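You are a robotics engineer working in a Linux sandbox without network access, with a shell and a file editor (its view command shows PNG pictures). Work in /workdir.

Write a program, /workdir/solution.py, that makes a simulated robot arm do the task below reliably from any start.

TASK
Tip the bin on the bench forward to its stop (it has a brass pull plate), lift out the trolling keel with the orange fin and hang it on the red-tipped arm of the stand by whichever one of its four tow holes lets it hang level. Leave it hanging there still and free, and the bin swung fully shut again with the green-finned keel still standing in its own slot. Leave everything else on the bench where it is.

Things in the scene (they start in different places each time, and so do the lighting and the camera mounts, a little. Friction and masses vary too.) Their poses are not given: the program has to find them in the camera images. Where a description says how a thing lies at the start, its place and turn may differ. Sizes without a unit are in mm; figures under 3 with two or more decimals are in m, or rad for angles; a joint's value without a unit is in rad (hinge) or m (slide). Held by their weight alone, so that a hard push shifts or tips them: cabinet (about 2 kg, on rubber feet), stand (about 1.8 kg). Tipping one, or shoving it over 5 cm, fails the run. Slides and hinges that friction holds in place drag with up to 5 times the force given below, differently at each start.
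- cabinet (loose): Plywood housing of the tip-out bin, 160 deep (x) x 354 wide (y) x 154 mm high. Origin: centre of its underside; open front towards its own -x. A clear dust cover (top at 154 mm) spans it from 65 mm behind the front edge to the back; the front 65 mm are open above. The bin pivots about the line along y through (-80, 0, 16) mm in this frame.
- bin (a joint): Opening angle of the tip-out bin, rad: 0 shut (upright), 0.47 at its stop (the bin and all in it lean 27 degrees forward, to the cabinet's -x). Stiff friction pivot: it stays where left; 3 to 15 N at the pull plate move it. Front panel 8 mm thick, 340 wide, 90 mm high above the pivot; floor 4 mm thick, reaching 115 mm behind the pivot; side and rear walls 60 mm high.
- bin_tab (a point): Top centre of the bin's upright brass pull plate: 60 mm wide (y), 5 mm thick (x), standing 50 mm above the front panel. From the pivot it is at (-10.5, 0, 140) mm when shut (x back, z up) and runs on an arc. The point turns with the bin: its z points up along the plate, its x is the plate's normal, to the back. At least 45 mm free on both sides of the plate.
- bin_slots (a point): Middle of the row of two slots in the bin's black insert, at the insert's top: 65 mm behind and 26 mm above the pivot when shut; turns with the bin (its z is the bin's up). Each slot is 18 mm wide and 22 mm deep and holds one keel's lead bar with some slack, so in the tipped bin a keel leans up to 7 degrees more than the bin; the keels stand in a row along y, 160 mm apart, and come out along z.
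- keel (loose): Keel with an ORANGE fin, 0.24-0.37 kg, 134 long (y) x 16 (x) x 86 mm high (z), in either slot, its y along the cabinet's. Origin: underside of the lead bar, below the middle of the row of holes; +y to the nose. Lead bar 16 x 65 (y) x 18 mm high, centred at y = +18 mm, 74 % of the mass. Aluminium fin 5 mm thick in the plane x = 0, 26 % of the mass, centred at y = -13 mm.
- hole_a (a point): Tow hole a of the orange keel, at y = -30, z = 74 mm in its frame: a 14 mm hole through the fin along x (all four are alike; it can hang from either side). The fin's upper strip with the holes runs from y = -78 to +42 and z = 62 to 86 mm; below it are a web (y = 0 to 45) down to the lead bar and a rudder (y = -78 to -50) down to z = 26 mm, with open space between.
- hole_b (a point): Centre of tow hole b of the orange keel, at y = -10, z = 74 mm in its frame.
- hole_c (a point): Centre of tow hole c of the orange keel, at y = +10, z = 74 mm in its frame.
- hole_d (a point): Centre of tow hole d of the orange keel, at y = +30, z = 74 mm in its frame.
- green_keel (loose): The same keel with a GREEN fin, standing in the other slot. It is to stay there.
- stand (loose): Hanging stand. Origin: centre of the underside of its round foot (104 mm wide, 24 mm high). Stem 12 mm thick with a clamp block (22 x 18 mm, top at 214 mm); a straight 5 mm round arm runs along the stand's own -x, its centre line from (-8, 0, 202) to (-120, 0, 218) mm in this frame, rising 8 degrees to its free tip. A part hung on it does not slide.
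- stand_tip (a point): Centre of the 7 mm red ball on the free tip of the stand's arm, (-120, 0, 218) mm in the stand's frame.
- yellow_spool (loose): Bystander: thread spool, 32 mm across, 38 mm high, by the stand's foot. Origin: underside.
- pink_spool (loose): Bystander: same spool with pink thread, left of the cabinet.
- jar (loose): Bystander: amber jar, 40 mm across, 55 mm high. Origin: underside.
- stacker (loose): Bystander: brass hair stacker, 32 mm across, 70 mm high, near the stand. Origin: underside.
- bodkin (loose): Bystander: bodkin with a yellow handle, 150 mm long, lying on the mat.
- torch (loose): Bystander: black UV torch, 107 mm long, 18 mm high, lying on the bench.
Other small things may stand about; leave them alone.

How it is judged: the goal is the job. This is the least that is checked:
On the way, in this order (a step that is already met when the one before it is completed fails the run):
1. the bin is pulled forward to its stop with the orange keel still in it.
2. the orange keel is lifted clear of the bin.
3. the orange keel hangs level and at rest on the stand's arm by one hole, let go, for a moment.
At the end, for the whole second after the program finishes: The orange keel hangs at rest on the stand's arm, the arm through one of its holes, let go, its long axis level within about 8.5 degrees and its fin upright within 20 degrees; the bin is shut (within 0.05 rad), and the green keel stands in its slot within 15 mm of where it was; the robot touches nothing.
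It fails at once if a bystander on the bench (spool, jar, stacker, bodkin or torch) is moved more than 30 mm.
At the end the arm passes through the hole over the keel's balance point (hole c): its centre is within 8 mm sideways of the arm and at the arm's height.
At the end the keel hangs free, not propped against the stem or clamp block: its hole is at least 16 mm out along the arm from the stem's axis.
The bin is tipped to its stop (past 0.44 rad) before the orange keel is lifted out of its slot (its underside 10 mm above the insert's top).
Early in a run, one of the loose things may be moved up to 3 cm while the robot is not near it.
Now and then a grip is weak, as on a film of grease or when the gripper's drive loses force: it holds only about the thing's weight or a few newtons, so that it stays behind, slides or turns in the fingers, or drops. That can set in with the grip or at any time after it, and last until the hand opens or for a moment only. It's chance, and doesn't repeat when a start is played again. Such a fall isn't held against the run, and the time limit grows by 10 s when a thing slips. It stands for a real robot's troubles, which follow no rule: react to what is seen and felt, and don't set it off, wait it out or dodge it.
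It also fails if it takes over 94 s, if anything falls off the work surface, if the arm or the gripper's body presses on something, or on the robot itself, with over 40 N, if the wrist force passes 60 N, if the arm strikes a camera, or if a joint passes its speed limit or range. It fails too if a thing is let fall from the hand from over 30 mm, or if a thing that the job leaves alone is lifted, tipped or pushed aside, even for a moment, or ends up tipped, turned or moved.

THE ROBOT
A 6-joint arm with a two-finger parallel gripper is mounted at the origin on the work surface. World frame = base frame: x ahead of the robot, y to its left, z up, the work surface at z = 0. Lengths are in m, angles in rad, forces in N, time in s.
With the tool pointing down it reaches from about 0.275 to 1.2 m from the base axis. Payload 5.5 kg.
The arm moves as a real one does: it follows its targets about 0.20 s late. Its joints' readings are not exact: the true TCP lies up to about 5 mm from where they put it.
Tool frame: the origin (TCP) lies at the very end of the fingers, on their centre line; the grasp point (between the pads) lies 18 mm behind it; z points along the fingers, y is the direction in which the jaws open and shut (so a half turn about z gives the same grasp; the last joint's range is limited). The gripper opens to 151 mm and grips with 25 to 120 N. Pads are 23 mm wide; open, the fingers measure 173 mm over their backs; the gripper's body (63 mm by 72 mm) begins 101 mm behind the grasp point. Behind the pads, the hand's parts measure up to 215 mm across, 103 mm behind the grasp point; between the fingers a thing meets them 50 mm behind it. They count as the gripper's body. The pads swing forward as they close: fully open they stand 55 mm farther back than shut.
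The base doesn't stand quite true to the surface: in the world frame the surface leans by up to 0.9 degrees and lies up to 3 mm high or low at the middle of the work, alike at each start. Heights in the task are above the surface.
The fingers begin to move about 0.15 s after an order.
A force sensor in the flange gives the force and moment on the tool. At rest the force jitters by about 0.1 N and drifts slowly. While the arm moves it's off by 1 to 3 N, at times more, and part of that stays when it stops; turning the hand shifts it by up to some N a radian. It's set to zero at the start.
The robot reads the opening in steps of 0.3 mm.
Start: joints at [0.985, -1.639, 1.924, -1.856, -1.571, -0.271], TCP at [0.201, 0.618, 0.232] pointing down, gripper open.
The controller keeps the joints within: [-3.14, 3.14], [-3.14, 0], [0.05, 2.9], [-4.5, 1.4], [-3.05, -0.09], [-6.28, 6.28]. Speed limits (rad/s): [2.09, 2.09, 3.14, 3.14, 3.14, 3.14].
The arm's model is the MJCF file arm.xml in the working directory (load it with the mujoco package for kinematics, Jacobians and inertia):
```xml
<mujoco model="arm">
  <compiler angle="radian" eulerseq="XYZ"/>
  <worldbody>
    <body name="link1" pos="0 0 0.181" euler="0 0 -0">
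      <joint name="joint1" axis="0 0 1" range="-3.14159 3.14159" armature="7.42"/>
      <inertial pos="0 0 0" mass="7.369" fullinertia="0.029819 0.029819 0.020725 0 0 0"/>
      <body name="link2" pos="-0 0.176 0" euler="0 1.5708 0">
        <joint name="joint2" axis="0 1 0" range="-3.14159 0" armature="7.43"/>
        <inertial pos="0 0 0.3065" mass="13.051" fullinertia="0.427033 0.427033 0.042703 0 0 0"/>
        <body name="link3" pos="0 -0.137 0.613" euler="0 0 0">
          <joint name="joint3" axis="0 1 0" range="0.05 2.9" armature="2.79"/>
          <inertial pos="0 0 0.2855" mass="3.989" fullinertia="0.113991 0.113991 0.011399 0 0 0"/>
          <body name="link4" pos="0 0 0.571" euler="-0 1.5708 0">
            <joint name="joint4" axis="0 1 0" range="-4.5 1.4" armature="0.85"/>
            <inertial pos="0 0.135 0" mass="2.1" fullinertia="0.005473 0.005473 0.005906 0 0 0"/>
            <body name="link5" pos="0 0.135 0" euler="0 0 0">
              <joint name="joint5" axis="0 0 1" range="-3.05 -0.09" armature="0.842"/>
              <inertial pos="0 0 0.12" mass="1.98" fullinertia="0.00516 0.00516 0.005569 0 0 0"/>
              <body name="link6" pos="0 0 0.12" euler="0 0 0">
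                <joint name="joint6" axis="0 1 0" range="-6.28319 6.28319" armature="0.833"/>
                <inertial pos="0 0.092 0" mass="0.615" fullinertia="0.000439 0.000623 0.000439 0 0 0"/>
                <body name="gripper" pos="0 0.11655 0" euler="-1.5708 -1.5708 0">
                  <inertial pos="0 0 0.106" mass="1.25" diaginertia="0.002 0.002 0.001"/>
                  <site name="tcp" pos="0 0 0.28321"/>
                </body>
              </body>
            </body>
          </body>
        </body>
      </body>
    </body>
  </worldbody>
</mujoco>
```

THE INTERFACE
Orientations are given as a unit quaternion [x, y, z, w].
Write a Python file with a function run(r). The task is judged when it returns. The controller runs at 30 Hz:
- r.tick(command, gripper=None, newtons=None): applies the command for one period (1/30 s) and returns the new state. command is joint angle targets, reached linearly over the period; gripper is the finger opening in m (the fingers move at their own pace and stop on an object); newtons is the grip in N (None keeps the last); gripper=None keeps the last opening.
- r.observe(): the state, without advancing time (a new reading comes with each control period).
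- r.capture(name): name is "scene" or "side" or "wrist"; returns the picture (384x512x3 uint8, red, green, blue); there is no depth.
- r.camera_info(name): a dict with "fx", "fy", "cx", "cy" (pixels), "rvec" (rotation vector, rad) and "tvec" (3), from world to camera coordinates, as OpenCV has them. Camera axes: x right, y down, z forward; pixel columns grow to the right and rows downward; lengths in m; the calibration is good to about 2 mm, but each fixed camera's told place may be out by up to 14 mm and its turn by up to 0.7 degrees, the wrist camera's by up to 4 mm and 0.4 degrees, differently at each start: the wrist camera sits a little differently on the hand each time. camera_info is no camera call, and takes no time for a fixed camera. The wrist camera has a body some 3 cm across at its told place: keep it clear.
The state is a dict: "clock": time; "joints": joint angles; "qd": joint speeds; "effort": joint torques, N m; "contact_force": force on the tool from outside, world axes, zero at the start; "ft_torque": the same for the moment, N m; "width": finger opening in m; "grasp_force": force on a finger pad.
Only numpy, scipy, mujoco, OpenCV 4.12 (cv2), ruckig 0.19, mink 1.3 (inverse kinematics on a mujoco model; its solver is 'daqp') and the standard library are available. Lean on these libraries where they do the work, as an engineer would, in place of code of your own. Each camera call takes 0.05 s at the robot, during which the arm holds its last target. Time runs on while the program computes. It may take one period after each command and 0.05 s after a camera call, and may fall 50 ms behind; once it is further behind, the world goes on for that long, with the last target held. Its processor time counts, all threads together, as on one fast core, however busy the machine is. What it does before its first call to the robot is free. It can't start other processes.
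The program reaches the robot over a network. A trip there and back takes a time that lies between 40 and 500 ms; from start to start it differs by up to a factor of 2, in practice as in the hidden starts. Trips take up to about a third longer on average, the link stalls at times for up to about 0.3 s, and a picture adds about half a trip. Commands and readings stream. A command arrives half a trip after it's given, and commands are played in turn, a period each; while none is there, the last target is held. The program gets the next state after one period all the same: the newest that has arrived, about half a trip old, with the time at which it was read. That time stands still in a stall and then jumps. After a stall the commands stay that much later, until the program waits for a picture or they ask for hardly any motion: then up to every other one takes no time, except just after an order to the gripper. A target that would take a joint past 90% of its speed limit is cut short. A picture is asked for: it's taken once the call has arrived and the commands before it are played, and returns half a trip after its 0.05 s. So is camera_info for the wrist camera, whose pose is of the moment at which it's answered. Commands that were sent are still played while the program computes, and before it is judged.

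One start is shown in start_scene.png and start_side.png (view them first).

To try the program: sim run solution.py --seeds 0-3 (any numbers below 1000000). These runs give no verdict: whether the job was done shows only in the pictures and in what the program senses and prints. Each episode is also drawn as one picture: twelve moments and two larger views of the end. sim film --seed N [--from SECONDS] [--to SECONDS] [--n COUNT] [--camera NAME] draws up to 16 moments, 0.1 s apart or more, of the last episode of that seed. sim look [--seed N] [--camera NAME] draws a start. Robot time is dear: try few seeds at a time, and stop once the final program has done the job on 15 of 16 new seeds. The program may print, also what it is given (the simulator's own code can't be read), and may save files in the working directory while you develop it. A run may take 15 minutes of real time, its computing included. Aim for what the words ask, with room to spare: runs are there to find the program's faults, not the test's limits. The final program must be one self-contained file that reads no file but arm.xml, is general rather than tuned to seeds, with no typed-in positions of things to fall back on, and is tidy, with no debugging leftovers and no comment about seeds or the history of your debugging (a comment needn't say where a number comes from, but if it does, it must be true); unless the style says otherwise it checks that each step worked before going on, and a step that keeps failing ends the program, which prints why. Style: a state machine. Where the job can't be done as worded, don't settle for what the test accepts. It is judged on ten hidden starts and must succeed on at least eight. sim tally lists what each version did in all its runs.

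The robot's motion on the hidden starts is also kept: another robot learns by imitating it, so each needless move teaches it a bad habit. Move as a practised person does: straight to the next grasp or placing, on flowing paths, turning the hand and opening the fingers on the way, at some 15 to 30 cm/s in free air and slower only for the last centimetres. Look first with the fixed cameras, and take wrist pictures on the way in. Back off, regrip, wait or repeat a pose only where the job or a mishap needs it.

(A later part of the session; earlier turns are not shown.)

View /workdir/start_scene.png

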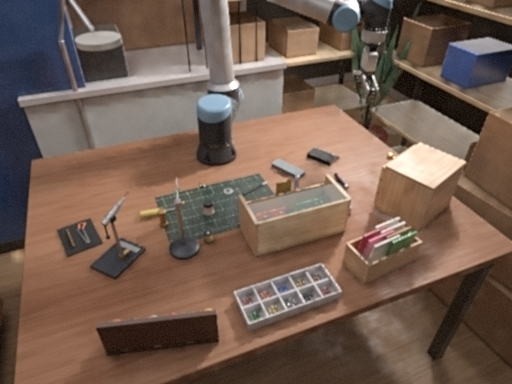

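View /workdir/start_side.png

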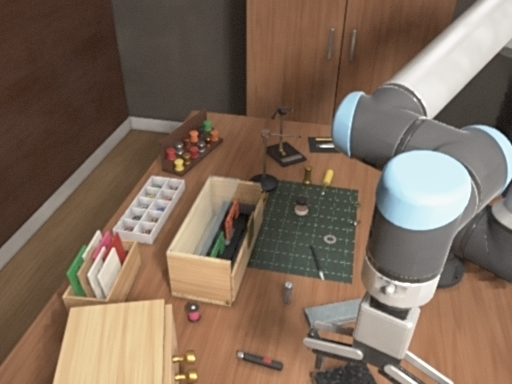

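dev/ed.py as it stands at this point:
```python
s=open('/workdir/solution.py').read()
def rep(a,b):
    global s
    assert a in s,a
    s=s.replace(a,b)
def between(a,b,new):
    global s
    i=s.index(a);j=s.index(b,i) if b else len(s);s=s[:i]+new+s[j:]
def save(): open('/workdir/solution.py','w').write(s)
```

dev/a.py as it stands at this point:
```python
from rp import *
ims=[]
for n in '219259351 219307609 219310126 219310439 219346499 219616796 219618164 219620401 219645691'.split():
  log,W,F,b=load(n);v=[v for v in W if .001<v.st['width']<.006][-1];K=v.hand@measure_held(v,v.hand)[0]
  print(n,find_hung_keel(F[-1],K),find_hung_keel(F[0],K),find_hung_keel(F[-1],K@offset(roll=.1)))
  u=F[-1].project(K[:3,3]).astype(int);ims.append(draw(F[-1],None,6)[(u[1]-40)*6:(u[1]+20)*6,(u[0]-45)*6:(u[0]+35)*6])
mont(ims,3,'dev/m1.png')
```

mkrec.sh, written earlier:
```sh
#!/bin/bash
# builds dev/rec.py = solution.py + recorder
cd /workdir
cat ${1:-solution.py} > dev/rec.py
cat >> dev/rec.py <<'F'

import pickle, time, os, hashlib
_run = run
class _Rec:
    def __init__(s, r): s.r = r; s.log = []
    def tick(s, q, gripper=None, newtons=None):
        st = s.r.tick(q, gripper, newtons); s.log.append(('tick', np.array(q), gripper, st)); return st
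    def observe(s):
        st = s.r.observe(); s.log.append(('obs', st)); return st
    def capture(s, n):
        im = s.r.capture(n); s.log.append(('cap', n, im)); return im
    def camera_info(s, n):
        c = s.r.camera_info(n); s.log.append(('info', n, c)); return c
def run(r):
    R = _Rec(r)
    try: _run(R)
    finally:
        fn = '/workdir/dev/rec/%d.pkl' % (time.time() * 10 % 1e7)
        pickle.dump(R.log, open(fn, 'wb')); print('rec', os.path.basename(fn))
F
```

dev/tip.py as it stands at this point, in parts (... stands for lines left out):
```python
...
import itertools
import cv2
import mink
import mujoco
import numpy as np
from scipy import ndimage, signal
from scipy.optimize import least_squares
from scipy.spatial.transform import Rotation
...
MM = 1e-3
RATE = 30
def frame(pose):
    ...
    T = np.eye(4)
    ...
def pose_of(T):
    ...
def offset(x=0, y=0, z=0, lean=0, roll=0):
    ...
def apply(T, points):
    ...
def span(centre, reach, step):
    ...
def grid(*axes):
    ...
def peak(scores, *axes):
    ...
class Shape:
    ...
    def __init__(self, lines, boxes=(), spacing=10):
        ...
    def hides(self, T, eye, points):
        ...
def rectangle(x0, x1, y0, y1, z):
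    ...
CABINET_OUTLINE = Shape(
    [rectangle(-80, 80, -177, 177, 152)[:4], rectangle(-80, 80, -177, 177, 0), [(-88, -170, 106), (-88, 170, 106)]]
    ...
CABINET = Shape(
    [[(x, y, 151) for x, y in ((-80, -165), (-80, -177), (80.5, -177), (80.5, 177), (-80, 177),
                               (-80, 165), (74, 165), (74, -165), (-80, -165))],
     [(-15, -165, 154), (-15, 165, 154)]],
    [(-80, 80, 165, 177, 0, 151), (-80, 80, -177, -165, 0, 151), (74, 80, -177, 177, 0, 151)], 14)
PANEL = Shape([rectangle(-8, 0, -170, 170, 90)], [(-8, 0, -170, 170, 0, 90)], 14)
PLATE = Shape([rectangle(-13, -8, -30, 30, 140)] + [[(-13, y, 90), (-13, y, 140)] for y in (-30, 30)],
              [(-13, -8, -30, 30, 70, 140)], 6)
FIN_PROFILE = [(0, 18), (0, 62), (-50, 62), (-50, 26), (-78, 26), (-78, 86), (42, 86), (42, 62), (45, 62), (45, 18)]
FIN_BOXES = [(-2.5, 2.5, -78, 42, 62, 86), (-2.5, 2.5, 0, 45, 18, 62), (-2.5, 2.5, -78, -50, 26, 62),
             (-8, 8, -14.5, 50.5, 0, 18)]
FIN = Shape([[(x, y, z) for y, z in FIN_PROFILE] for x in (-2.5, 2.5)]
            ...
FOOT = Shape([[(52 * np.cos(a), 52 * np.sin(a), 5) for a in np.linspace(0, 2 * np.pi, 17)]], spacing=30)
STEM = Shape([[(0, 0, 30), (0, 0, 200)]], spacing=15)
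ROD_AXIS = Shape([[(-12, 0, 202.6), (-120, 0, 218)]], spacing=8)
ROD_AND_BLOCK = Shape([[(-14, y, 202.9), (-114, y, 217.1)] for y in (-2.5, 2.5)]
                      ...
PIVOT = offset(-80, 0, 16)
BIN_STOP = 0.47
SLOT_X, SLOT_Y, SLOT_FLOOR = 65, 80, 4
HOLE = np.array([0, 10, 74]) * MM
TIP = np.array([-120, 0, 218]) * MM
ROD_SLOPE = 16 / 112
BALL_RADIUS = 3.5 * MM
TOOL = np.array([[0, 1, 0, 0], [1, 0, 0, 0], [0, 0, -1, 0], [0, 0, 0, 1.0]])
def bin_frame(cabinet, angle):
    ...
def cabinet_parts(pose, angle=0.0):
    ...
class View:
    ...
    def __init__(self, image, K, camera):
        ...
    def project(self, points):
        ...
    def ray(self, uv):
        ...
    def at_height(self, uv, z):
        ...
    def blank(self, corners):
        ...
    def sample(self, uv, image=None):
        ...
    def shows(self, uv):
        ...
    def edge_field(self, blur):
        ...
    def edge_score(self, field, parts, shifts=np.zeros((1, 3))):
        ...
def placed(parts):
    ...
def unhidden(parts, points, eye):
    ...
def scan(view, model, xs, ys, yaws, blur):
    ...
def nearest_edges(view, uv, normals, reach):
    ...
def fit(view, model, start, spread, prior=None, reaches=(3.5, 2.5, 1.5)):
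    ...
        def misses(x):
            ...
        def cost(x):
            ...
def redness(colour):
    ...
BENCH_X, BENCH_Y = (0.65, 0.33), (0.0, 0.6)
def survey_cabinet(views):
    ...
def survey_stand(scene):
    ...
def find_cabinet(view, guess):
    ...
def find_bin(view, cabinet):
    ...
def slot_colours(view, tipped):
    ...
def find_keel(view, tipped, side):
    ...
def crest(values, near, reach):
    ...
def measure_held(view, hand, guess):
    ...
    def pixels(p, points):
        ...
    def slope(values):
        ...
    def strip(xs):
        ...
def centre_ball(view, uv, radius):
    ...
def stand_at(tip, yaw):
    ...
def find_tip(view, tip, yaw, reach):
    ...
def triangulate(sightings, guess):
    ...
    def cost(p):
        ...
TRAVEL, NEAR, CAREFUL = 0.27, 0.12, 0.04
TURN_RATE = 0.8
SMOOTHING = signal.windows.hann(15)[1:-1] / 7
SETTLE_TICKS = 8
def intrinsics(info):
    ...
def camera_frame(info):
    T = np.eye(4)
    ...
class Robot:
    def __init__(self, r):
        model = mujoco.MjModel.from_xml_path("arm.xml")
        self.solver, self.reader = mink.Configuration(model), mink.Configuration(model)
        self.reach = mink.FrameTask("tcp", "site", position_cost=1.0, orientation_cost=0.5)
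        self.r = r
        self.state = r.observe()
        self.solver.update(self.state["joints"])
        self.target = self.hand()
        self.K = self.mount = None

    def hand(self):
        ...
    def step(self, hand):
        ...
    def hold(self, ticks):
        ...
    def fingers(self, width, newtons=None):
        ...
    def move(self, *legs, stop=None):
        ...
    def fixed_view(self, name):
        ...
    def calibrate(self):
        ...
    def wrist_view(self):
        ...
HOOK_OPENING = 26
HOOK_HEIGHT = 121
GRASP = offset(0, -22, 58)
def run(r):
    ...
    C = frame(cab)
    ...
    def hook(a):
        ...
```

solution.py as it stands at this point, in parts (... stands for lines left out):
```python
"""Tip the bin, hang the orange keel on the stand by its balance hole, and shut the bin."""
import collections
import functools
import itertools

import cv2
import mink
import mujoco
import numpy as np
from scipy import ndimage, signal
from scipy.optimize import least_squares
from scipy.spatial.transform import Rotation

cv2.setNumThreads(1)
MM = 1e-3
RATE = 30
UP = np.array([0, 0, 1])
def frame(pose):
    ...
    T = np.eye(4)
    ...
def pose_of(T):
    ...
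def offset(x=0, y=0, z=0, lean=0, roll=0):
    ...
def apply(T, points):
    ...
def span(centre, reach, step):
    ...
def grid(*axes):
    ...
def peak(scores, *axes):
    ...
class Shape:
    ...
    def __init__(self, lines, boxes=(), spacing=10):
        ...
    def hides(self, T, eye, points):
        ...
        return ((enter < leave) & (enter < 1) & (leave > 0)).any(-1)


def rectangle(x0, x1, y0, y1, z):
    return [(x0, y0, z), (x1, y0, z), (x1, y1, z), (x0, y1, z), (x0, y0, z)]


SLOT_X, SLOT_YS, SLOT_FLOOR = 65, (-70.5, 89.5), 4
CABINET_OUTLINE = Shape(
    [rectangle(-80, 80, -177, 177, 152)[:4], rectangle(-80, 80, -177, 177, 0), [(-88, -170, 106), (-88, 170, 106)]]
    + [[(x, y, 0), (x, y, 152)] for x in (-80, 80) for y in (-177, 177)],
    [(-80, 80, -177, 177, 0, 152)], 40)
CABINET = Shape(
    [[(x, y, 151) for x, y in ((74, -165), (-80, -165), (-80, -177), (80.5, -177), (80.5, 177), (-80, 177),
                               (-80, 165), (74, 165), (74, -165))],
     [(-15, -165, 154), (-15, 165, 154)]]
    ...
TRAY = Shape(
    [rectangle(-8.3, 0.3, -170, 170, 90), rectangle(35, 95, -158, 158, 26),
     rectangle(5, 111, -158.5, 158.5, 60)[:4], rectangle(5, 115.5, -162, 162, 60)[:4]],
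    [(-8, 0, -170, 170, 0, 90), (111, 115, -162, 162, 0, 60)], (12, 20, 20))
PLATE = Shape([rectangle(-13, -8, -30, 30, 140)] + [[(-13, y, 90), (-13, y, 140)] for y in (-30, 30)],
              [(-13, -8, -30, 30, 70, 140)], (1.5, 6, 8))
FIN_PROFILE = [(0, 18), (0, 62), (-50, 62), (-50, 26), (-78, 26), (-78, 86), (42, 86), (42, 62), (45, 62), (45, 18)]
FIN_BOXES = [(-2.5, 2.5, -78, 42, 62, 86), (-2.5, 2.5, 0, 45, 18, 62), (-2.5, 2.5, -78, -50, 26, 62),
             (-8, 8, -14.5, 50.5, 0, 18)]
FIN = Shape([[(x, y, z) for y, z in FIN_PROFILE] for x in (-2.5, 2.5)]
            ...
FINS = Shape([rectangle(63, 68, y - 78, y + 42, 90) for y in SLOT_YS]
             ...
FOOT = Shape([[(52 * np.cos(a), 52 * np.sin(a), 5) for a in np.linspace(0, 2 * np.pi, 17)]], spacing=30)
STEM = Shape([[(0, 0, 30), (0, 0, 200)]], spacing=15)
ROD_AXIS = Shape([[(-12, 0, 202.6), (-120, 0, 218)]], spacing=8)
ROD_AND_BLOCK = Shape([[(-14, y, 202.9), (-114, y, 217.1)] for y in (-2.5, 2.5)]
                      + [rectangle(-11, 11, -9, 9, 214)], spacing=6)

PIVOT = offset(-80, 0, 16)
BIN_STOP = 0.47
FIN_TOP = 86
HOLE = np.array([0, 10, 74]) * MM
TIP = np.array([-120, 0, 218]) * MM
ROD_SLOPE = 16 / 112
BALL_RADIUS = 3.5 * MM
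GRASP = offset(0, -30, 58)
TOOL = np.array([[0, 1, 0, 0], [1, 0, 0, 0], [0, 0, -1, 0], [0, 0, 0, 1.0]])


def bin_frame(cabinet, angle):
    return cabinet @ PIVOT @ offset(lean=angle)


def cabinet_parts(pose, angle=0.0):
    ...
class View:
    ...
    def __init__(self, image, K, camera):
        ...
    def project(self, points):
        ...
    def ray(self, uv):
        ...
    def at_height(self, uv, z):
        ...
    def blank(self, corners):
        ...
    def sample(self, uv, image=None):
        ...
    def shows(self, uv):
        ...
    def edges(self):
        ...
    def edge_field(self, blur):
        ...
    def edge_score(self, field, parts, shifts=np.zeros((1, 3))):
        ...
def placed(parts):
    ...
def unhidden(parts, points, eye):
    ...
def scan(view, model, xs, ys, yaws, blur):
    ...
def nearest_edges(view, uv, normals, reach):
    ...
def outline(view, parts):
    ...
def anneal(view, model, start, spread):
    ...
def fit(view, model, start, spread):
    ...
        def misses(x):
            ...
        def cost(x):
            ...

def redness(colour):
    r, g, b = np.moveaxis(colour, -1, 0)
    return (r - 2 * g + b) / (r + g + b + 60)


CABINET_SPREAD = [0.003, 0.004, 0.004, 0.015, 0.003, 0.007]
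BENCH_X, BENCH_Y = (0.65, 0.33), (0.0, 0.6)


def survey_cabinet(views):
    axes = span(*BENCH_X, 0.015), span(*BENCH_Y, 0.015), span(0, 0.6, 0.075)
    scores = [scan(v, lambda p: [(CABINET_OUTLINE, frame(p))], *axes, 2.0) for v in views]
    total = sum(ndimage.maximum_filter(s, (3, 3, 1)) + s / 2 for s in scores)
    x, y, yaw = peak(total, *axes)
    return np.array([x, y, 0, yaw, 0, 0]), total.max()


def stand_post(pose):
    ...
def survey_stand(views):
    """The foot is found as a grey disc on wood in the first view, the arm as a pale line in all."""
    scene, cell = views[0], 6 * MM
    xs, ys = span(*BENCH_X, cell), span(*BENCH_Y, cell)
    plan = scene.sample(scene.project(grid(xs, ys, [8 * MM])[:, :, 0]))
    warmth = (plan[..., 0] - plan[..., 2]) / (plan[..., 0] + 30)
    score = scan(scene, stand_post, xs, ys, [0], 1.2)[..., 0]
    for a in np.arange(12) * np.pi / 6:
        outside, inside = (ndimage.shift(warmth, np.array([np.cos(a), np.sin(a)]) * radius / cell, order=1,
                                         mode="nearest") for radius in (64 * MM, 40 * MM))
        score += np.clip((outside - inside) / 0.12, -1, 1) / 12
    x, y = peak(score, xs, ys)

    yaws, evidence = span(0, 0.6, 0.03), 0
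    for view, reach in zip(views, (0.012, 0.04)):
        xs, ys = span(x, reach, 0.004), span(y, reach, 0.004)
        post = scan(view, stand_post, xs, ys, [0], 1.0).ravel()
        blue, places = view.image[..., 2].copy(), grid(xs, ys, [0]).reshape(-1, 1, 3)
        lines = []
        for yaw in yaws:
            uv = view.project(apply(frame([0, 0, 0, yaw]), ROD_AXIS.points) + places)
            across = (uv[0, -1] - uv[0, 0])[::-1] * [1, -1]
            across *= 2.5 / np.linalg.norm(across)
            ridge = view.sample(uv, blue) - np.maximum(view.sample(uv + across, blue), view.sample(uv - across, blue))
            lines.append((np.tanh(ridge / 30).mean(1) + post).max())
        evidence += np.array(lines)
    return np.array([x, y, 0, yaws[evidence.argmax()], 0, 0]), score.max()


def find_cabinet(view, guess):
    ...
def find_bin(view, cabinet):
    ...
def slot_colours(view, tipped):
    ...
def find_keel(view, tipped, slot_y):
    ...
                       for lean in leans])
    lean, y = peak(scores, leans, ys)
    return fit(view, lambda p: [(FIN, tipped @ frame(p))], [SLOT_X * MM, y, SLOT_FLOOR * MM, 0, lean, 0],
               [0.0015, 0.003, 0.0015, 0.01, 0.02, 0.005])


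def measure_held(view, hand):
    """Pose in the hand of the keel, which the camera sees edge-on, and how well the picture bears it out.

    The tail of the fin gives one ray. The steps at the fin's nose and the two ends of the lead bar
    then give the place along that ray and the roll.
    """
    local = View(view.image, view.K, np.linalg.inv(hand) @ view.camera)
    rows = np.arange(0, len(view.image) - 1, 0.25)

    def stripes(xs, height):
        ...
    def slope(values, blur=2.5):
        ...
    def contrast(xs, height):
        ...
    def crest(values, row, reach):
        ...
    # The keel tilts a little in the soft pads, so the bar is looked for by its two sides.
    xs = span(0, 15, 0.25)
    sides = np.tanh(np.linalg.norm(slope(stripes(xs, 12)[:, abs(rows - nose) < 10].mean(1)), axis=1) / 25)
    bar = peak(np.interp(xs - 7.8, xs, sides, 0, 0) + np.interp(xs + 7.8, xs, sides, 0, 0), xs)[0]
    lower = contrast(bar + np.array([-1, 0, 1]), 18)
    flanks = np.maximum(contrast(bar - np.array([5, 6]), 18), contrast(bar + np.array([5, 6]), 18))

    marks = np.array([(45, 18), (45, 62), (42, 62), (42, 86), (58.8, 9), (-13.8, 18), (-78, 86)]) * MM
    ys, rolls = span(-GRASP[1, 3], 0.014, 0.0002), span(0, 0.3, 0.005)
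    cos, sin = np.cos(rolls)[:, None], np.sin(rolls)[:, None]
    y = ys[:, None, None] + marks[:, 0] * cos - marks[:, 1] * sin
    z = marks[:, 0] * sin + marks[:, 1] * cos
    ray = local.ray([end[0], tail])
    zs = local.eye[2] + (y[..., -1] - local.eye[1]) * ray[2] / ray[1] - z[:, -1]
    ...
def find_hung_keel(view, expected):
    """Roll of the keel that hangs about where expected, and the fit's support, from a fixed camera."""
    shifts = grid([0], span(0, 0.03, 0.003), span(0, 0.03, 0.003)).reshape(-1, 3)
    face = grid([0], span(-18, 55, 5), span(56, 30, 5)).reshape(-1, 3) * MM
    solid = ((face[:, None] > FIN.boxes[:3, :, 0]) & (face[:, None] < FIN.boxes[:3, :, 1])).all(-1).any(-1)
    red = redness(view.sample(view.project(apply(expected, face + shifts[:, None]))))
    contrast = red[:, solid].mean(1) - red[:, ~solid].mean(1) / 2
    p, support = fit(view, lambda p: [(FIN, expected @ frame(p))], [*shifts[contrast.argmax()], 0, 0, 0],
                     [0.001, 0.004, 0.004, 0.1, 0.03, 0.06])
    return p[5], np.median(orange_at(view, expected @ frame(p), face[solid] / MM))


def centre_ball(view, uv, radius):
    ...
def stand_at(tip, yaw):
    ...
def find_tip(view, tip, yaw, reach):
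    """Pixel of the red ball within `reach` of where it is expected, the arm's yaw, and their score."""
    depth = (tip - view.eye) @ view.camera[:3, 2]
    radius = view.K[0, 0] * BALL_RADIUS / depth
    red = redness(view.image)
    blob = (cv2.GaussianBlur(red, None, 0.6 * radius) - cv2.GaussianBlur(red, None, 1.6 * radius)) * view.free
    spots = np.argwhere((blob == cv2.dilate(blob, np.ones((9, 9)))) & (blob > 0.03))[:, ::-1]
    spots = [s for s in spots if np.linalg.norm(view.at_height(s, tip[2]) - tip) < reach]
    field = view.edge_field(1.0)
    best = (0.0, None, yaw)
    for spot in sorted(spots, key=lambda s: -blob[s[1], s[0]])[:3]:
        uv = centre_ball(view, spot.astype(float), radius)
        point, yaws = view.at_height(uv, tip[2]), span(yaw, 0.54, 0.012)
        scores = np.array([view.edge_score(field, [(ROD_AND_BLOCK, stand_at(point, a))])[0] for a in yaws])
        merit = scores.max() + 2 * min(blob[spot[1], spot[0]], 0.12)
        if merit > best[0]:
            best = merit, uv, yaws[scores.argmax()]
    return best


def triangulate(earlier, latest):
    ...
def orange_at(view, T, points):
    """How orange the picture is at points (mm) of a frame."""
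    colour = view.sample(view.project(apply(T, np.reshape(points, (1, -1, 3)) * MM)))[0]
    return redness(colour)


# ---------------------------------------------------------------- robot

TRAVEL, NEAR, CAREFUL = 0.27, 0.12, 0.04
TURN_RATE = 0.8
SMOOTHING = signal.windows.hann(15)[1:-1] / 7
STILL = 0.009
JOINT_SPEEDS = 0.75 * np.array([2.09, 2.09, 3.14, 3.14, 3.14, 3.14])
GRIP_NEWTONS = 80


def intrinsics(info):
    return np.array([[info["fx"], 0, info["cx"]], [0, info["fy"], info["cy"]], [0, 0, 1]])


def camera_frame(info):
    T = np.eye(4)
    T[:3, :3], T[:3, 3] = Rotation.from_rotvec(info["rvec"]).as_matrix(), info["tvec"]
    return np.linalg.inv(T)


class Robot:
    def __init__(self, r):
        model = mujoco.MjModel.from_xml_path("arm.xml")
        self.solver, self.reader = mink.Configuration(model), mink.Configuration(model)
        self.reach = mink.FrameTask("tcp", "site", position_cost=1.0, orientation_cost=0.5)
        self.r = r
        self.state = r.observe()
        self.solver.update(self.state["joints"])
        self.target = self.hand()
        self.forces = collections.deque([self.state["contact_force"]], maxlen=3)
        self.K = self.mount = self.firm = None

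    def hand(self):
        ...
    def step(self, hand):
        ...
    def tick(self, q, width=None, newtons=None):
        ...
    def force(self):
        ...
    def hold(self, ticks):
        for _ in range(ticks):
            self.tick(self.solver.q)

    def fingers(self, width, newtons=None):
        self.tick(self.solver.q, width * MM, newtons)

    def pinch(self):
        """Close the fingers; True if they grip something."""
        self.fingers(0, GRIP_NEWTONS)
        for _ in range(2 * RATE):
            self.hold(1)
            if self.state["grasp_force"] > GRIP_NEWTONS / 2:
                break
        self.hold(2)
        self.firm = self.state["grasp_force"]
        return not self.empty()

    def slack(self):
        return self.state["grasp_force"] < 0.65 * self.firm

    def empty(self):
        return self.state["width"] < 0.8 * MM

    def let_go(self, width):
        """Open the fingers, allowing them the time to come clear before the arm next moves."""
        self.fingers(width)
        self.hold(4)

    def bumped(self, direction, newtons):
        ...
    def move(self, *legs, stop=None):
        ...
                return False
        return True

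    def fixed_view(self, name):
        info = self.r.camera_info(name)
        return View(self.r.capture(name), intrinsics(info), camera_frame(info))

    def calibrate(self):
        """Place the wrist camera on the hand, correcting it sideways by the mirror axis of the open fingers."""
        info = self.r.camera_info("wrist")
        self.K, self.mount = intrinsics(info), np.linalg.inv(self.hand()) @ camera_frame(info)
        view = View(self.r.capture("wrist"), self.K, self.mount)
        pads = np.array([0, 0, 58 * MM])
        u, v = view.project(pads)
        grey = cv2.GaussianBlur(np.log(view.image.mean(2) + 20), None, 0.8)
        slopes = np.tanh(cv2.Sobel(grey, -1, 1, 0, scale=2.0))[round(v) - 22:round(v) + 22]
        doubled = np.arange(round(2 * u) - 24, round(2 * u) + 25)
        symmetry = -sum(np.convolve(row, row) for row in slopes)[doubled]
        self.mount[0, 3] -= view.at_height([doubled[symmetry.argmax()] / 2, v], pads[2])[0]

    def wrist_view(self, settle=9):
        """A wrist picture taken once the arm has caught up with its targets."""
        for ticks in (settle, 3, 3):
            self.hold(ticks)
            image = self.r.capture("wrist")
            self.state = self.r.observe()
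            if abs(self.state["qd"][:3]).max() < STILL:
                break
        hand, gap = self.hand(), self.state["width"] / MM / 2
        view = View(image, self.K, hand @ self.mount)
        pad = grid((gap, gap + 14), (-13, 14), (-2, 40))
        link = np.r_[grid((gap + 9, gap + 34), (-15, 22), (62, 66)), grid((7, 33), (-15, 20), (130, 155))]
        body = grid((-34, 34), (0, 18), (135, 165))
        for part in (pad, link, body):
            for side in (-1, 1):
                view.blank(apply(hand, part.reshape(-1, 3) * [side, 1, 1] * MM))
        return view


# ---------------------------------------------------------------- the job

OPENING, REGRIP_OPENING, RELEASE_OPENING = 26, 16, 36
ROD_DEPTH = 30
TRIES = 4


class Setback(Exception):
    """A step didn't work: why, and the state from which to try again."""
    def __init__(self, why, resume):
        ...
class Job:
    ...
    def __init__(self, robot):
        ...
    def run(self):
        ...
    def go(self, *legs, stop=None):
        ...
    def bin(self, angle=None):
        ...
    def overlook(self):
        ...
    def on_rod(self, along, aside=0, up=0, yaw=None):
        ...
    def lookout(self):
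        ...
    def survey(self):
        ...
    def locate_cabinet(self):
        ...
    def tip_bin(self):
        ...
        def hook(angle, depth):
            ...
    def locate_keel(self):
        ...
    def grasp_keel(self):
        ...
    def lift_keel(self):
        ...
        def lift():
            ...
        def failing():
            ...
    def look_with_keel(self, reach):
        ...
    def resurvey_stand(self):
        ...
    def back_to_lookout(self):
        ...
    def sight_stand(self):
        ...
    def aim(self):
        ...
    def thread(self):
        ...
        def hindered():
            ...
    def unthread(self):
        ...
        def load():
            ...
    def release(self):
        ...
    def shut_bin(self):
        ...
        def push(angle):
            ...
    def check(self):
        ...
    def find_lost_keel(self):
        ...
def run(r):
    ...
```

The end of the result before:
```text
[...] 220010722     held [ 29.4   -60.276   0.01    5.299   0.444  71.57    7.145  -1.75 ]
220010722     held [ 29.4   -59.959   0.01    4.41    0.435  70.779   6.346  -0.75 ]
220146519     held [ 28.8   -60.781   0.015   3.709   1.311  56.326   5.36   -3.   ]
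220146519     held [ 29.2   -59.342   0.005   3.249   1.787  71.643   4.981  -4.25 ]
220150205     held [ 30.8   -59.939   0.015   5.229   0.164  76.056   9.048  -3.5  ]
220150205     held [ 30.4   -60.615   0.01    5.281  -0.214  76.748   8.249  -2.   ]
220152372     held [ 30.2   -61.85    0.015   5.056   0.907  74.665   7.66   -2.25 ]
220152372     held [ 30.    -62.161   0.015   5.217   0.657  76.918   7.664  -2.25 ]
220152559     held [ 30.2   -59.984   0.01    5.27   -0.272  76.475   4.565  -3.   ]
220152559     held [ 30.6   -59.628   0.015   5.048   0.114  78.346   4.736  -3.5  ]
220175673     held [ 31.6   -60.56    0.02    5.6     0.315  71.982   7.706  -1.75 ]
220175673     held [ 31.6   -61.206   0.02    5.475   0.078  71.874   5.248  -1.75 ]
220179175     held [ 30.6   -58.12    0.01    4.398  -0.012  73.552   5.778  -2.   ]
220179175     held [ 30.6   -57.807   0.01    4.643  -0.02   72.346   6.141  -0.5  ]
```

```bash
cd /workdir/dev; cp ../solution.py v3.py; python - <<'E'
from ed import *
import re,ed
rep('''"""Tip the bin, hang the orange keel on the stand by its balance hole, and shut the bin."""
''','''"""Tip the bin, hang the orange keel on the stand by its balance hole, and shut the bin.

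The fixed cameras give the rough places of the cabinet and the stand. Wrist pictures taken on the way in
refine them by fitting edge models. The sequence is the state machine in Job.

Frames are 4x4 matrices in metres; model dimensions and offsets are written in millimetres. The hand
frame lies at the fingertips, with x along the jaws' travel, y towards the wrist camera and z up the hand.
A positive lean tips a frame's z towards its -x, as the bin does when it opens.
"""
''')
rep('''SLOT_X, SLOT_YS, SLOT_FLOOR = 65, (-70.5, 89.5), 4
''','''# Each model is in its own thing's frame. TRAY, PLATE, FINS and the keels' origins in the slots are in the bin's.
SLOT_X, SLOT_YS, SLOT_FLOOR = 65, (-70.5, 89.5), 4
''')
rep('''HOLE = np.array([0, 10, 74]) * MM
''','''HOLE = np.array([0, 10, 74]) * MM  # hole c, over the balance point: 0.74 * 18 - 0.26 * 13 = 9.9 mm
''')
rep('''GRASP = offset(0, -30, 58)
TOOL = np.array([[0, 1, 0, 0], [1, 0, 0, 0], [0, 0, -1, 0], [0, 0, 0, 1.0]])
''','''GRASP = offset(0, -30, 58)  # the hand in the keel's frame: on the upper strip, leaving hole c free
''')
rep('''GRIP_NEWTONS = 80
''','''GRIP_NEWTONS = 80
TOOL = np.array([[0, 1, 0, 0], [1, 0, 0, 0], [0, 0, -1, 0], [0, 0, 0, 1.0]])  # tool frame <-> hand frame
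''')
rep('''TRAVEL, NEAR, CAREFUL = 0.27, 0.12, 0.04
TURN_RATE = 0.8
''','''TRAVEL, NEAR, CAREFUL = 0.27, 0.12, 0.04  # m/s
TURN_RATE = 0.8  # rad/s
''')
rep("STILL = 0.009\n","STILL = 0.009  # rad/s\n")
rep('''BENCH_X, BENCH_Y = (0.65, 0.33), (0.0, 0.6)
''','''BENCH_X, BENCH_Y = (0.65, 0.33), (0.0, 0.6)  # middle and half width of the area searched
''')
rep('''def survey_cabinet(views):
''','''def survey_cabinet(views):
    """Rough pose of the cabinet from the fixed cameras, and its score."""
''')
rep('''    """The foot is found as a grey disc on wood in the first view, the arm as a pale line in all."""''',
'''    """Rough pose and score of the stand: its foot is a grey disc in the first view, its arm a pale line in both."""''')
rep('''    """Pixel of the red ball within `reach` of where it is expected, the arm's yaw, and their score."""''',
'''    """Score and pixel of the red ball within `reach` of where it is expected, and the yaw of its rod."""''')
rep('''    """Roll of the keel that hangs about where expected, and the fit's support, from a fixed camera."""''',
'''    """Roll of the keel that hangs about where expected, and how orange its fin is, from a fixed camera."""''')
rep("    p, support = fit(view, lambda p: [(FIN, expected @ frame(p))], [*shifts[contrast.argmax()], 0, 0, 0],\n                     [0.001","    p, _ = fit(view, lambda p: [(FIN, expected @ frame(p))], [*shifts[contrast.argmax()], 0, 0, 0],\n               [0.001")
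rep('''    colour = view.sample(view.project(apply(T, np.reshape(points, (1, -1, 3)) * MM)))[0]
    return redness(colour)
''','''    return redness(view.sample(view.project(apply(T, np.reshape(points, (1, -1, 3)) * MM)))[0])
''')
rep('''    marks = np.array([(45, 18)''','''    # (y, z) of the four steps at the fin's nose, the bar's round nose and its rear end, and the tail.
    marks = np.array([(45, 18)''')
rep('''    """Pose in the hand of the keel, which the camera sees edge-on, and how well the picture bears it out.
''','''    """Pose in the hand of the keel, which the camera sees edge-on, and its score (0 to 7).
''')
ed.s=re.sub(r'    print\("     held".*\n','',ed.s)
rep('''class Robot:
    def __init__''','''class Robot:
    """The arm, its fingers and its cameras, commanded in hand frames."""

    def __init__''')
rep("self.K = self.mount = self.firm = None","self.K = self.mount = None")
between("    def pinch(self):","    def let_go(",'''    def pinch(self):
        """Close the fingers; True if something is between them."""
        self.fingers(0, GRIP_NEWTONS)
        for _ in range(40):
            self.hold(1)
            if self.empty() or not self.slack():
                break
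        self.hold(2)
        return not self.empty()

    def slack(self):
        return self.state["grasp_force"] < 0.45 * GRIP_NEWTONS

    def empty(self):
        return self.state["width"] < 0.8 * MM

''')
rep('''    def calibrate(self):''','''    def fixed_views(self):
        return [self.fixed_view(name) for name in ("scene", "side")]

    def calibrate(self):''')
rep('''"""A wrist picture taken once the arm has caught up with its targets."""''','''"""A wrist picture taken once the arm has caught up with its targets, with the hand's own parts blanked."""''')
between("OPENING, REGRIP_OPENING",None,'''OPENING, REGRIP_OPENING, RELEASE_OPENING = 26, 16, 36  # mm
ROD_DEPTH = 30  # mm from the ball to where the keel is hung
TRIES = 4


class Setback(Exception):
    """A step didn't work: why, and the state from which to try again, if there is one."""

    def __init__(self, why, resume=None):
        super().__init__(why)
        self.resume = resume


class Job:
    """The state machine. Each state is a method that returns the next state or raises a Setback.

    survey -> locate_cabinet -> tip_bin -> locate_keel -> grasp_keel -> lift_keel -> sight_stand
    -> aim -> thread -> release -> shut_bin -> check. Only a setback leads to the other states.
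    """

    def __init__(self, robot):
        self.bot = robot
        self.cabinet = self.angle = None  # the cabinet's pose and the bin's angle
        self.slot = self.keel = None  # the orange keel's y in the bin and its frame there
        self.held = None  # the keel's frame in the hand
        self.tip = self.rod_yaw = None  # the stand's red ball and the direction of its rod
        self.sighting = None  # (view, pixel) of the ball from the lookout
        self.free_force = None  # the force reading with the keel held clear of the rod
        self.lead_in = []
        self.setbacks = collections.Counter()

    def run(self):
        self.bot.calibrate()
        state = self.survey
        while state:
            try:
                state = state()
            except Setback as setback:
                self.setbacks[state] += 1
                if setback.resume is None or self.setbacks[state] >= TRIES:
                    print(f"giving up in {state.__name__}: {setback}")
                    return
                print(f"{state.__name__}: {setback}; trying again")
                state = setback.resume
        print("done: the keel hangs level and the bin is shut")

    def go(self, *legs, stop=None):
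        """Move, starting with the legs that the last state left, so that the two flow together."""
        legs, self.lead_in = self.lead_in + list(legs), []
        return self.bot.move(*legs, stop=stop)

    def bin(self, angle=None):
        return bin_frame(frame(self.cabinet), self.angle if angle is None else angle)

    def overlook(self):
        return frame(self.cabinet) @ offset(-125, -10, 245)

    def on_rod(self, along, aside=0, up=0):
        """Hand frame that has the keel level, its hole `along` mm down the rod's line from the ball."""
        hole = frame([*self.tip, self.rod_yaw]) @ offset(along, aside, up - along * ROD_SLOPE)
        return hole @ frame(-HOLE) @ np.linalg.inv(self.held)

    def lookout(self):
        return self.on_rod(-100, -20, 5)

    def look_at_bin(self, retry):
        """Update the cabinet's pose and the bin's angle from a wrist picture, and return the picture."""
        view = self.bot.wrist_view()
        cabinet, angle, support = find_bin(view, self.cabinet)
        if support < 0.4:
            raise Setback("no clear view of the bin", retry)
        self.cabinet, self.angle = cabinet, angle
        return view

    def look_with_keel(self, reach):
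        """One wrist picture for both the keel's seat in the hand and the stand's red ball."""
        view = self.bot.wrist_view(settle=12)
        if self.bot.empty():
            raise Setback("the keel has dropped out of the fingers")
        held, score = measure_held(view, self.bot.hand())
        if score < 2.3 or abs(pose_of(held)[5]) > 0.25:
            raise Setback("the keel has slipped too far in the fingers to be placed", self.return_to_lookout)
        if self.sighting and np.linalg.norm(apply(held, HOLE) - apply(self.held, HOLE)) < 2.5 * MM:
            held = frame((pose_of(held) + pose_of(self.held)) / 2)
        self.held = held
        score, uv, yaw = find_tip(view, self.tip, self.rod_yaw, reach)
        if score < 0.3:
            raise Setback("the stand's red tip isn't in view", self.resurvey_stand)
        self.rod_yaw = yaw
        return view, uv

    def spot_stand(self, views, retry):
        stand, score = survey_stand(views)
        if score < 0.6:
            raise Setback("the fixed cameras don't show the stand", retry)
        self.tip, self.rod_yaw = apply(frame(stand), TIP), stand[3]

    # ------------------------------------------------------------ states

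    def survey(self):
        views = self.bot.fixed_views()
        self.cabinet, score = survey_cabinet(views)
        if score < 0.3:
            raise Setback("the fixed cameras don't show the cabinet", self.survey)
        self.spot_stand(views, self.survey)
        self.bot.fingers(OPENING, GRIP_NEWTONS)
        return self.locate_cabinet

    def locate_cabinet(self):
        self.go((self.overlook(), TRAVEL))
        view = self.bot.wrist_view()
        self.cabinet, support = find_cabinet(view, self.cabinet)
        self.angle = 0.0
        colours = slot_colours(view, self.bin())
        if support < 0.4 or abs(colours[1] - colours[0]) < 0.05:
            raise Setback("no clear view of the cabinet and its keels", self.locate_cabinet)
        self.slot = SLOT_YS[colours.argmax()]
        return self.tip_bin

    def tip_bin(self):
        """Draw the plate's top edge along its arc with the inside of the far finger.

        The finger leans over the plate and slides down it as it pulls. That presses the cabinet
        on to the bench in proportion to the pull, so that a stiff pivot doesn't drag it along.
        """
        def hook(angle, depth):
            ahead = np.interp(angle, [0, BIN_STOP], [0.17, 0])
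            return self.bin(angle) @ offset(-8, 0, 140, ahead) @ offset(-OPENING / 2, 0, -depth)

        start, end = self.angle, BIN_STOP + 0.035
        angles = np.linspace(min(start + 0.05, end - 0.05), end - 0.04, 9)
        self.go((hook(start - 0.06, -22), TRAVEL), (hook(start - 0.05, 4), NEAR), (hook(angles[0], 19), 0.05),
                *[(hook(a, depth), 0.08) for a, depth in zip(angles[1:], np.linspace(20, 25, 8))],
                (hook(end, 25), 0.03), stop=self.bot.bumped(UP, 42))
        self.bot.hold(4)
        self.lead_in = [(self.bot.target @ offset(8, 0, 2), CAREFUL), (self.bot.target @ offset(9, 0, 38), NEAR)]
        return self.locate_keel

    def locate_keel(self):
        """Check that the bin is at its stop and find the keel in it. A repeated look is from a little aside."""
        repeats = self.setbacks[self.locate_keel]
        self.go((self.bin(BIN_STOP) @ offset(25, self.slot - 62 + 8 * repeats, 165), TRAVEL))
        view = self.look_at_bin(self.locate_keel)
        if self.angle < BIN_STOP - (0.035 if repeats else 0.025):
            raise Setback(f"the bin stands at {self.angle:.2f} rad, short of its stop", self.tip_bin)
        keel, support = find_keel(view, self.bin(), self.slot)
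        colour = np.median(orange_at(view, self.bin() @ frame(keel), grid([0], span(-18, 50, 5), [FIN_TOP])))
        if support < 0.5 or colour < 0:
            raise Setback("the orange keel isn't standing in its slot", self.locate_keel)
        x, y, z = apply(frame(keel), [0, 0, FIN_TOP * MM]) / MM
        self.keel = self.bin() @ offset(x, y, z, np.clip((SLOT_X - x) / FIN_TOP, 0, 0.13)) @ offset(z=-FIN_TOP)
        self.lead_in = [(self.keel @ GRASP @ offset(z=45), TRAVEL)]
        return self.grasp_keel

    def grasp_keel(self):
        grasp = self.keel @ GRASP @ offset(x=0.8, z=-3)
        if not (self.go((grasp, NEAR), stop=self.bot.bumped(grasp[:3, 2], 10)) and self.bot.pinch()):
            self.bot.let_go(OPENING)
            self.lead_in = [(grasp @ offset(z=48), NEAR)]
            raise Setback("the fingers missed the fin", self.locate_keel)
        self.held = np.linalg.inv(GRASP)
        return self.lift_keel

    def lift_keel(self):
        """Draw the keel out along its slot and carry it straight on to the lookout before the stand."""
        grasp, cabinet = self.bot.target, frame(self.cabinet)
        clear = cabinet @ offset(-110, (np.linalg.inv(cabinet) @ grasp)[1, 3] / MM - 10, 245, 0.15)

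        def within(distance):
            return np.linalg.norm(self.bot.target[:3, 3] - grasp[:3, 3]) < distance * MM

        if self.go((grasp @ offset(z=25), 0.08), (grasp @ offset(z=85), 0.2), (clear, TRAVEL), (self.lookout(), TRAVEL),
                   stop=lambda: self.bot.empty() or (self.bot.slack() and within(20))):
            return self.sight_stand
        if within(20):
            self.bot.let_go(REGRIP_OPENING)
            raise Setback("the grip went slack with the keel still in its slot", self.grasp_keel)
        if within(170):
            self.bot.fingers(OPENING)
            raise Setback("the keel stayed behind in the bin", self.locate_keel)
        raise Setback("the keel has dropped out of the fingers")

    def sight_stand(self):
        self.sighting = None
        view, uv = self.sighting = self.look_with_keel(0.09)
        self.tip = view.at_height(uv, TIP[2])
        return self.aim

    def aim(self):
        """Come up to the ball without turning the hand, so that the two sightings give its height."""
        hand = self.bot.target.copy()
        hand[:3, 3] += apply(self.on_rod(-22) @ self.held, HOLE) - apply(hand @ self.held, HOLE)
        self.go((hand, 0.15), stop=self.bot.empty)
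        tip, miss = triangulate(self.sighting, self.look_with_keel(0.04))
        if miss > 3 * MM or abs(tip[2] - TIP[2]) > 12 * MM:
            raise Setback("the two sightings of the red tip disagree", self.return_to_lookout)
        self.tip = tip
        return self.thread

    def thread(self):
        """Pass the hole over the ball and along the rod, and lower the keel almost on to it."""
        sag = self.bot.target @ np.linalg.inv(self.bot.hand())
        seat = sag @ self.on_rod(ROD_DEPTH, up=-3.5)
        self.free_force = self.bot.force()
        blocked = self.bot.bumped(-seat[:3, 0], 2.0)

        def hindered():
            return self.bot.empty() or (blocked() and np.linalg.norm((self.bot.target - seat)[:3, 3]) > 7 * MM)

        if not self.go((sag @ self.on_rod(-10), CAREFUL), (sag @ self.on_rod(7), 0.022),
                       (sag @ self.on_rod(ROD_DEPTH - 4), 0.05), (seat, CAREFUL), stop=hindered):
            raise Setback("the ball didn't slide through the hole", self.unthread)
        view = self.bot.wrist_view()
        _, uv, _ = find_tip(view, self.tip, self.rod_yaw, 0.02)
        fin = orange_at(view, self.bot.hand() @ self.held, grid([0], span(10, 8, 1), [FIN_TOP]))
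        if uv is None or np.linalg.norm(view.at_height(uv, self.tip[2]) - self.tip) > 6 * MM:
            raise Setback("the ball doesn't show beyond the fin", self.unthread)
        if fin.min() < 0.5 * np.median(fin):
            raise Setback("the rod passes over the fin", self.unthread)
        return self.release

    def release(self):
        self.bot.let_go(RELEASE_OPENING)
        view = self.bot.wrist_view(settle=8)
        across = span(0, 10, 1)
        fin = orange_at(view, self.bot.hand() @ self.held, grid(across, span(10, 20, 4), [FIN_TOP]))
        if np.median(fin.reshape(len(across), -1).max(0)) < 0.07:
            raise Setback("the keel didn't stay on the rod")
        self.lead_in = [(self.bot.target @ offset(z=48), NEAR)]
        return self.shut_bin

    def shut_bin(self):
        """Push the plate's top edge back along its arc with the inside of the near finger."""
        def push(angle):
            return self.bin(angle) @ offset(-13, 0, 140, -angle) @ offset(RELEASE_OPENING / 2, 0, -16)

        start = push(self.angle + 0.07)
        side = np.clip((np.linalg.inv(start) @ self.bot.target)[1, 3] / MM, -40, 40)
        self.go((start @ offset(0, side, 85), TRAVEL), (start @ offset(z=35), TRAVEL), (start, NEAR),
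                *[(push(a), 0.08) for a in np.linspace(self.angle + 0.07, 0.04, 9)[1:]], (push(-0.008), 0.03))
        self.bot.hold(4)
        self.lead_in = [(push(0.04), CAREFUL), (push(0.06) @ offset(z=32), NEAR)]
        return self.check

    def check(self):
        self.go((self.overlook() @ offset(z=-30), TRAVEL))
        view = self.look_at_bin(self.check)
        if self.angle > 0.03:
            raise Setback(f"the bin is still {self.angle:.2f} rad open", self.shut_bin)
        if slot_colours(view, self.bin())[1 - SLOT_YS.index(self.slot)] > -0.05:
            raise Setback("the green keel isn't in its slot")
        roll, colour = find_hung_keel(self.bot.fixed_view("scene"), self.on_rod(ROD_DEPTH, up=-4.5) @ self.held)
        if colour < 0.06 or abs(roll) > 0.15:
            raise Setback("the orange keel isn't seen hanging level", self.check)
        return None

    def unthread(self):
        """Back away from the stand, first taking any load off the hole's rim, where the ball would catch."""
        self.bot.hold(15)
        if self.bot.empty():
            return self.release

        def load(direction):
            return (self.bot.force() - self.free_force) @ direction

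        relief = UP * np.sign(load(UP))
        if load(relief) > 1.5:
            self.go((frame(12 * MM * relief) @ self.bot.target, 0.01), stop=lambda: load(relief) < 1.5)
        outward = frame([0, 0, 0, self.rod_yaw])[:3, :3] @ [-1, 0, ROD_SLOPE]
        distance = (self.on_rod(-20) - self.bot.target)[:3, 3] @ outward
        if not self.go((frame(distance * outward) @ self.bot.target, 0.025), stop=lambda: load(-outward) > 2.5):
            raise Setback("the ball catches in the hole", self.unthread)
        return self.return_to_lookout

    def resurvey_stand(self):
        self.spot_stand(self.bot.fixed_views(), self.resurvey_stand)
        return self.return_to_lookout

    def return_to_lookout(self):
        self.go((self.lookout(), 0.15))
        return self.sight_stand


def run(r):
    Job(Robot(r)).run()
''')
save()
E
cd ..; awk 'length>120{print FILENAME": "FNR}' solution.py; python -m pyflakes solution.py 2>&1 | head; 
cat > dev/mkinj.sh <<'S'
#!/bin/bash
# dev/inj.py = solution + recorder + one injected fault ($1)
cd /workdir; dev/mkrec.sh; cp dev/rec.py dev/inj.py
cat >> dev/inj.py <<F

MODE="$1"
_tick=_Rec.tick
def tick(s,q,gripper=None,newtons=None):
    if gripper==0 and not hasattr(s,'n'): s.n=0
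    if hasattr(s,'n'):
        s.n+=1
        if MODE=='slack' and s.n==17: gripper,newtons=0.0,25
        if MODE=='behind' and s.n==30: gripper=0.009
        if MODE=='behind' and s.n==44: gripper=0.0
    return _tick(s,q,gripper,newtons)
_Rec.tick=tick
if MODE=='behind':
    Robot.slack0=Robot.slack
    Robot.slack=lambda s: s.slack0() and not (25<getattr(s.r,'n',0)<70)
if MODE in('low','high','side'):
    _aim=Job.aim
    def aim(s):
        n=_aim(s)
        if not hasattr(s,'did'): s.did=1; s.tip=s.tip+np.array({'low':[0,0,-.007],'high':[0,0,.007],'side':[0,.009,0]}[MODE])
        return n
    Job.aim=aim
F
S
chmod +x dev/mkinj.sh; for m in "slack 27" "behind 28" "high 29" "side 30"; do set -- $m; dev/mkinj.sh $1; sim run dev/inj.py --seeds $2; done
```

```text
seed 27: ran (25.32 s, 0.6 s of it while the program computed)
  peaks (forces smoothed over 0.04 s; joint_speed as a share of its limit): {'wrist_N': 22.39, 'joint_speed': 0.53}
  printed:
    done: the keel hangs level and the bin is shut
    rec 220401098.pkl
seed 27 drawn, picture: /workdir/pics/film_37_27.png
1 run
seed 28: ran (34.17 s, 0.87 s of it while the program computed)
  peaks (forces smoothed over 0.04 s; joint_speed as a share of its limit): {'wrist_N': 19.77, 'joint_speed': 0.41}
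  printed:
    lift_keel: the keel stayed behind in the bin; trying again
    locate_keel: the bin stands at 0.43 rad, short of its stop; trying again
    done: the keel hangs level and the bin is shut
    rec 220443377.pkl
seed 28 drawn, picture: /workdir/pics/film_38_28.png
1 run
seed 29: ran (37.81 s, 0.9 s of it while the program computed)
  peaks (forces smoothed over 0.04 s; joint_speed as a share of its limit): {'wrist_N': 20.37, 'joint_speed': 0.51}
  printed:
    thread: the ball didn't slide through the hole; trying again
    check: the bin is still 0.04 rad open; trying again
    done: the keel hangs level and the bin is shut
    rec 220489224.pkl
seed 29 drawn, picture: /workdir/pics/film_39_29.png
1 run
seed 30: ran (34.08 s, 0.94 s of it while the program computed)
  peaks (forces smoothed over 0.04 s; joint_speed as a share of its limit): {'wrist_N': 18.9, 'joint_speed': 0.41}
  printed:
    thread: the ball didn't slide through the hole; trying again
    done: the keel hangs level and the bin is shut
    rec 220532462.pkl
seed 30 drawn, picture: /workdir/pics/film_40_30.png
1 run
```

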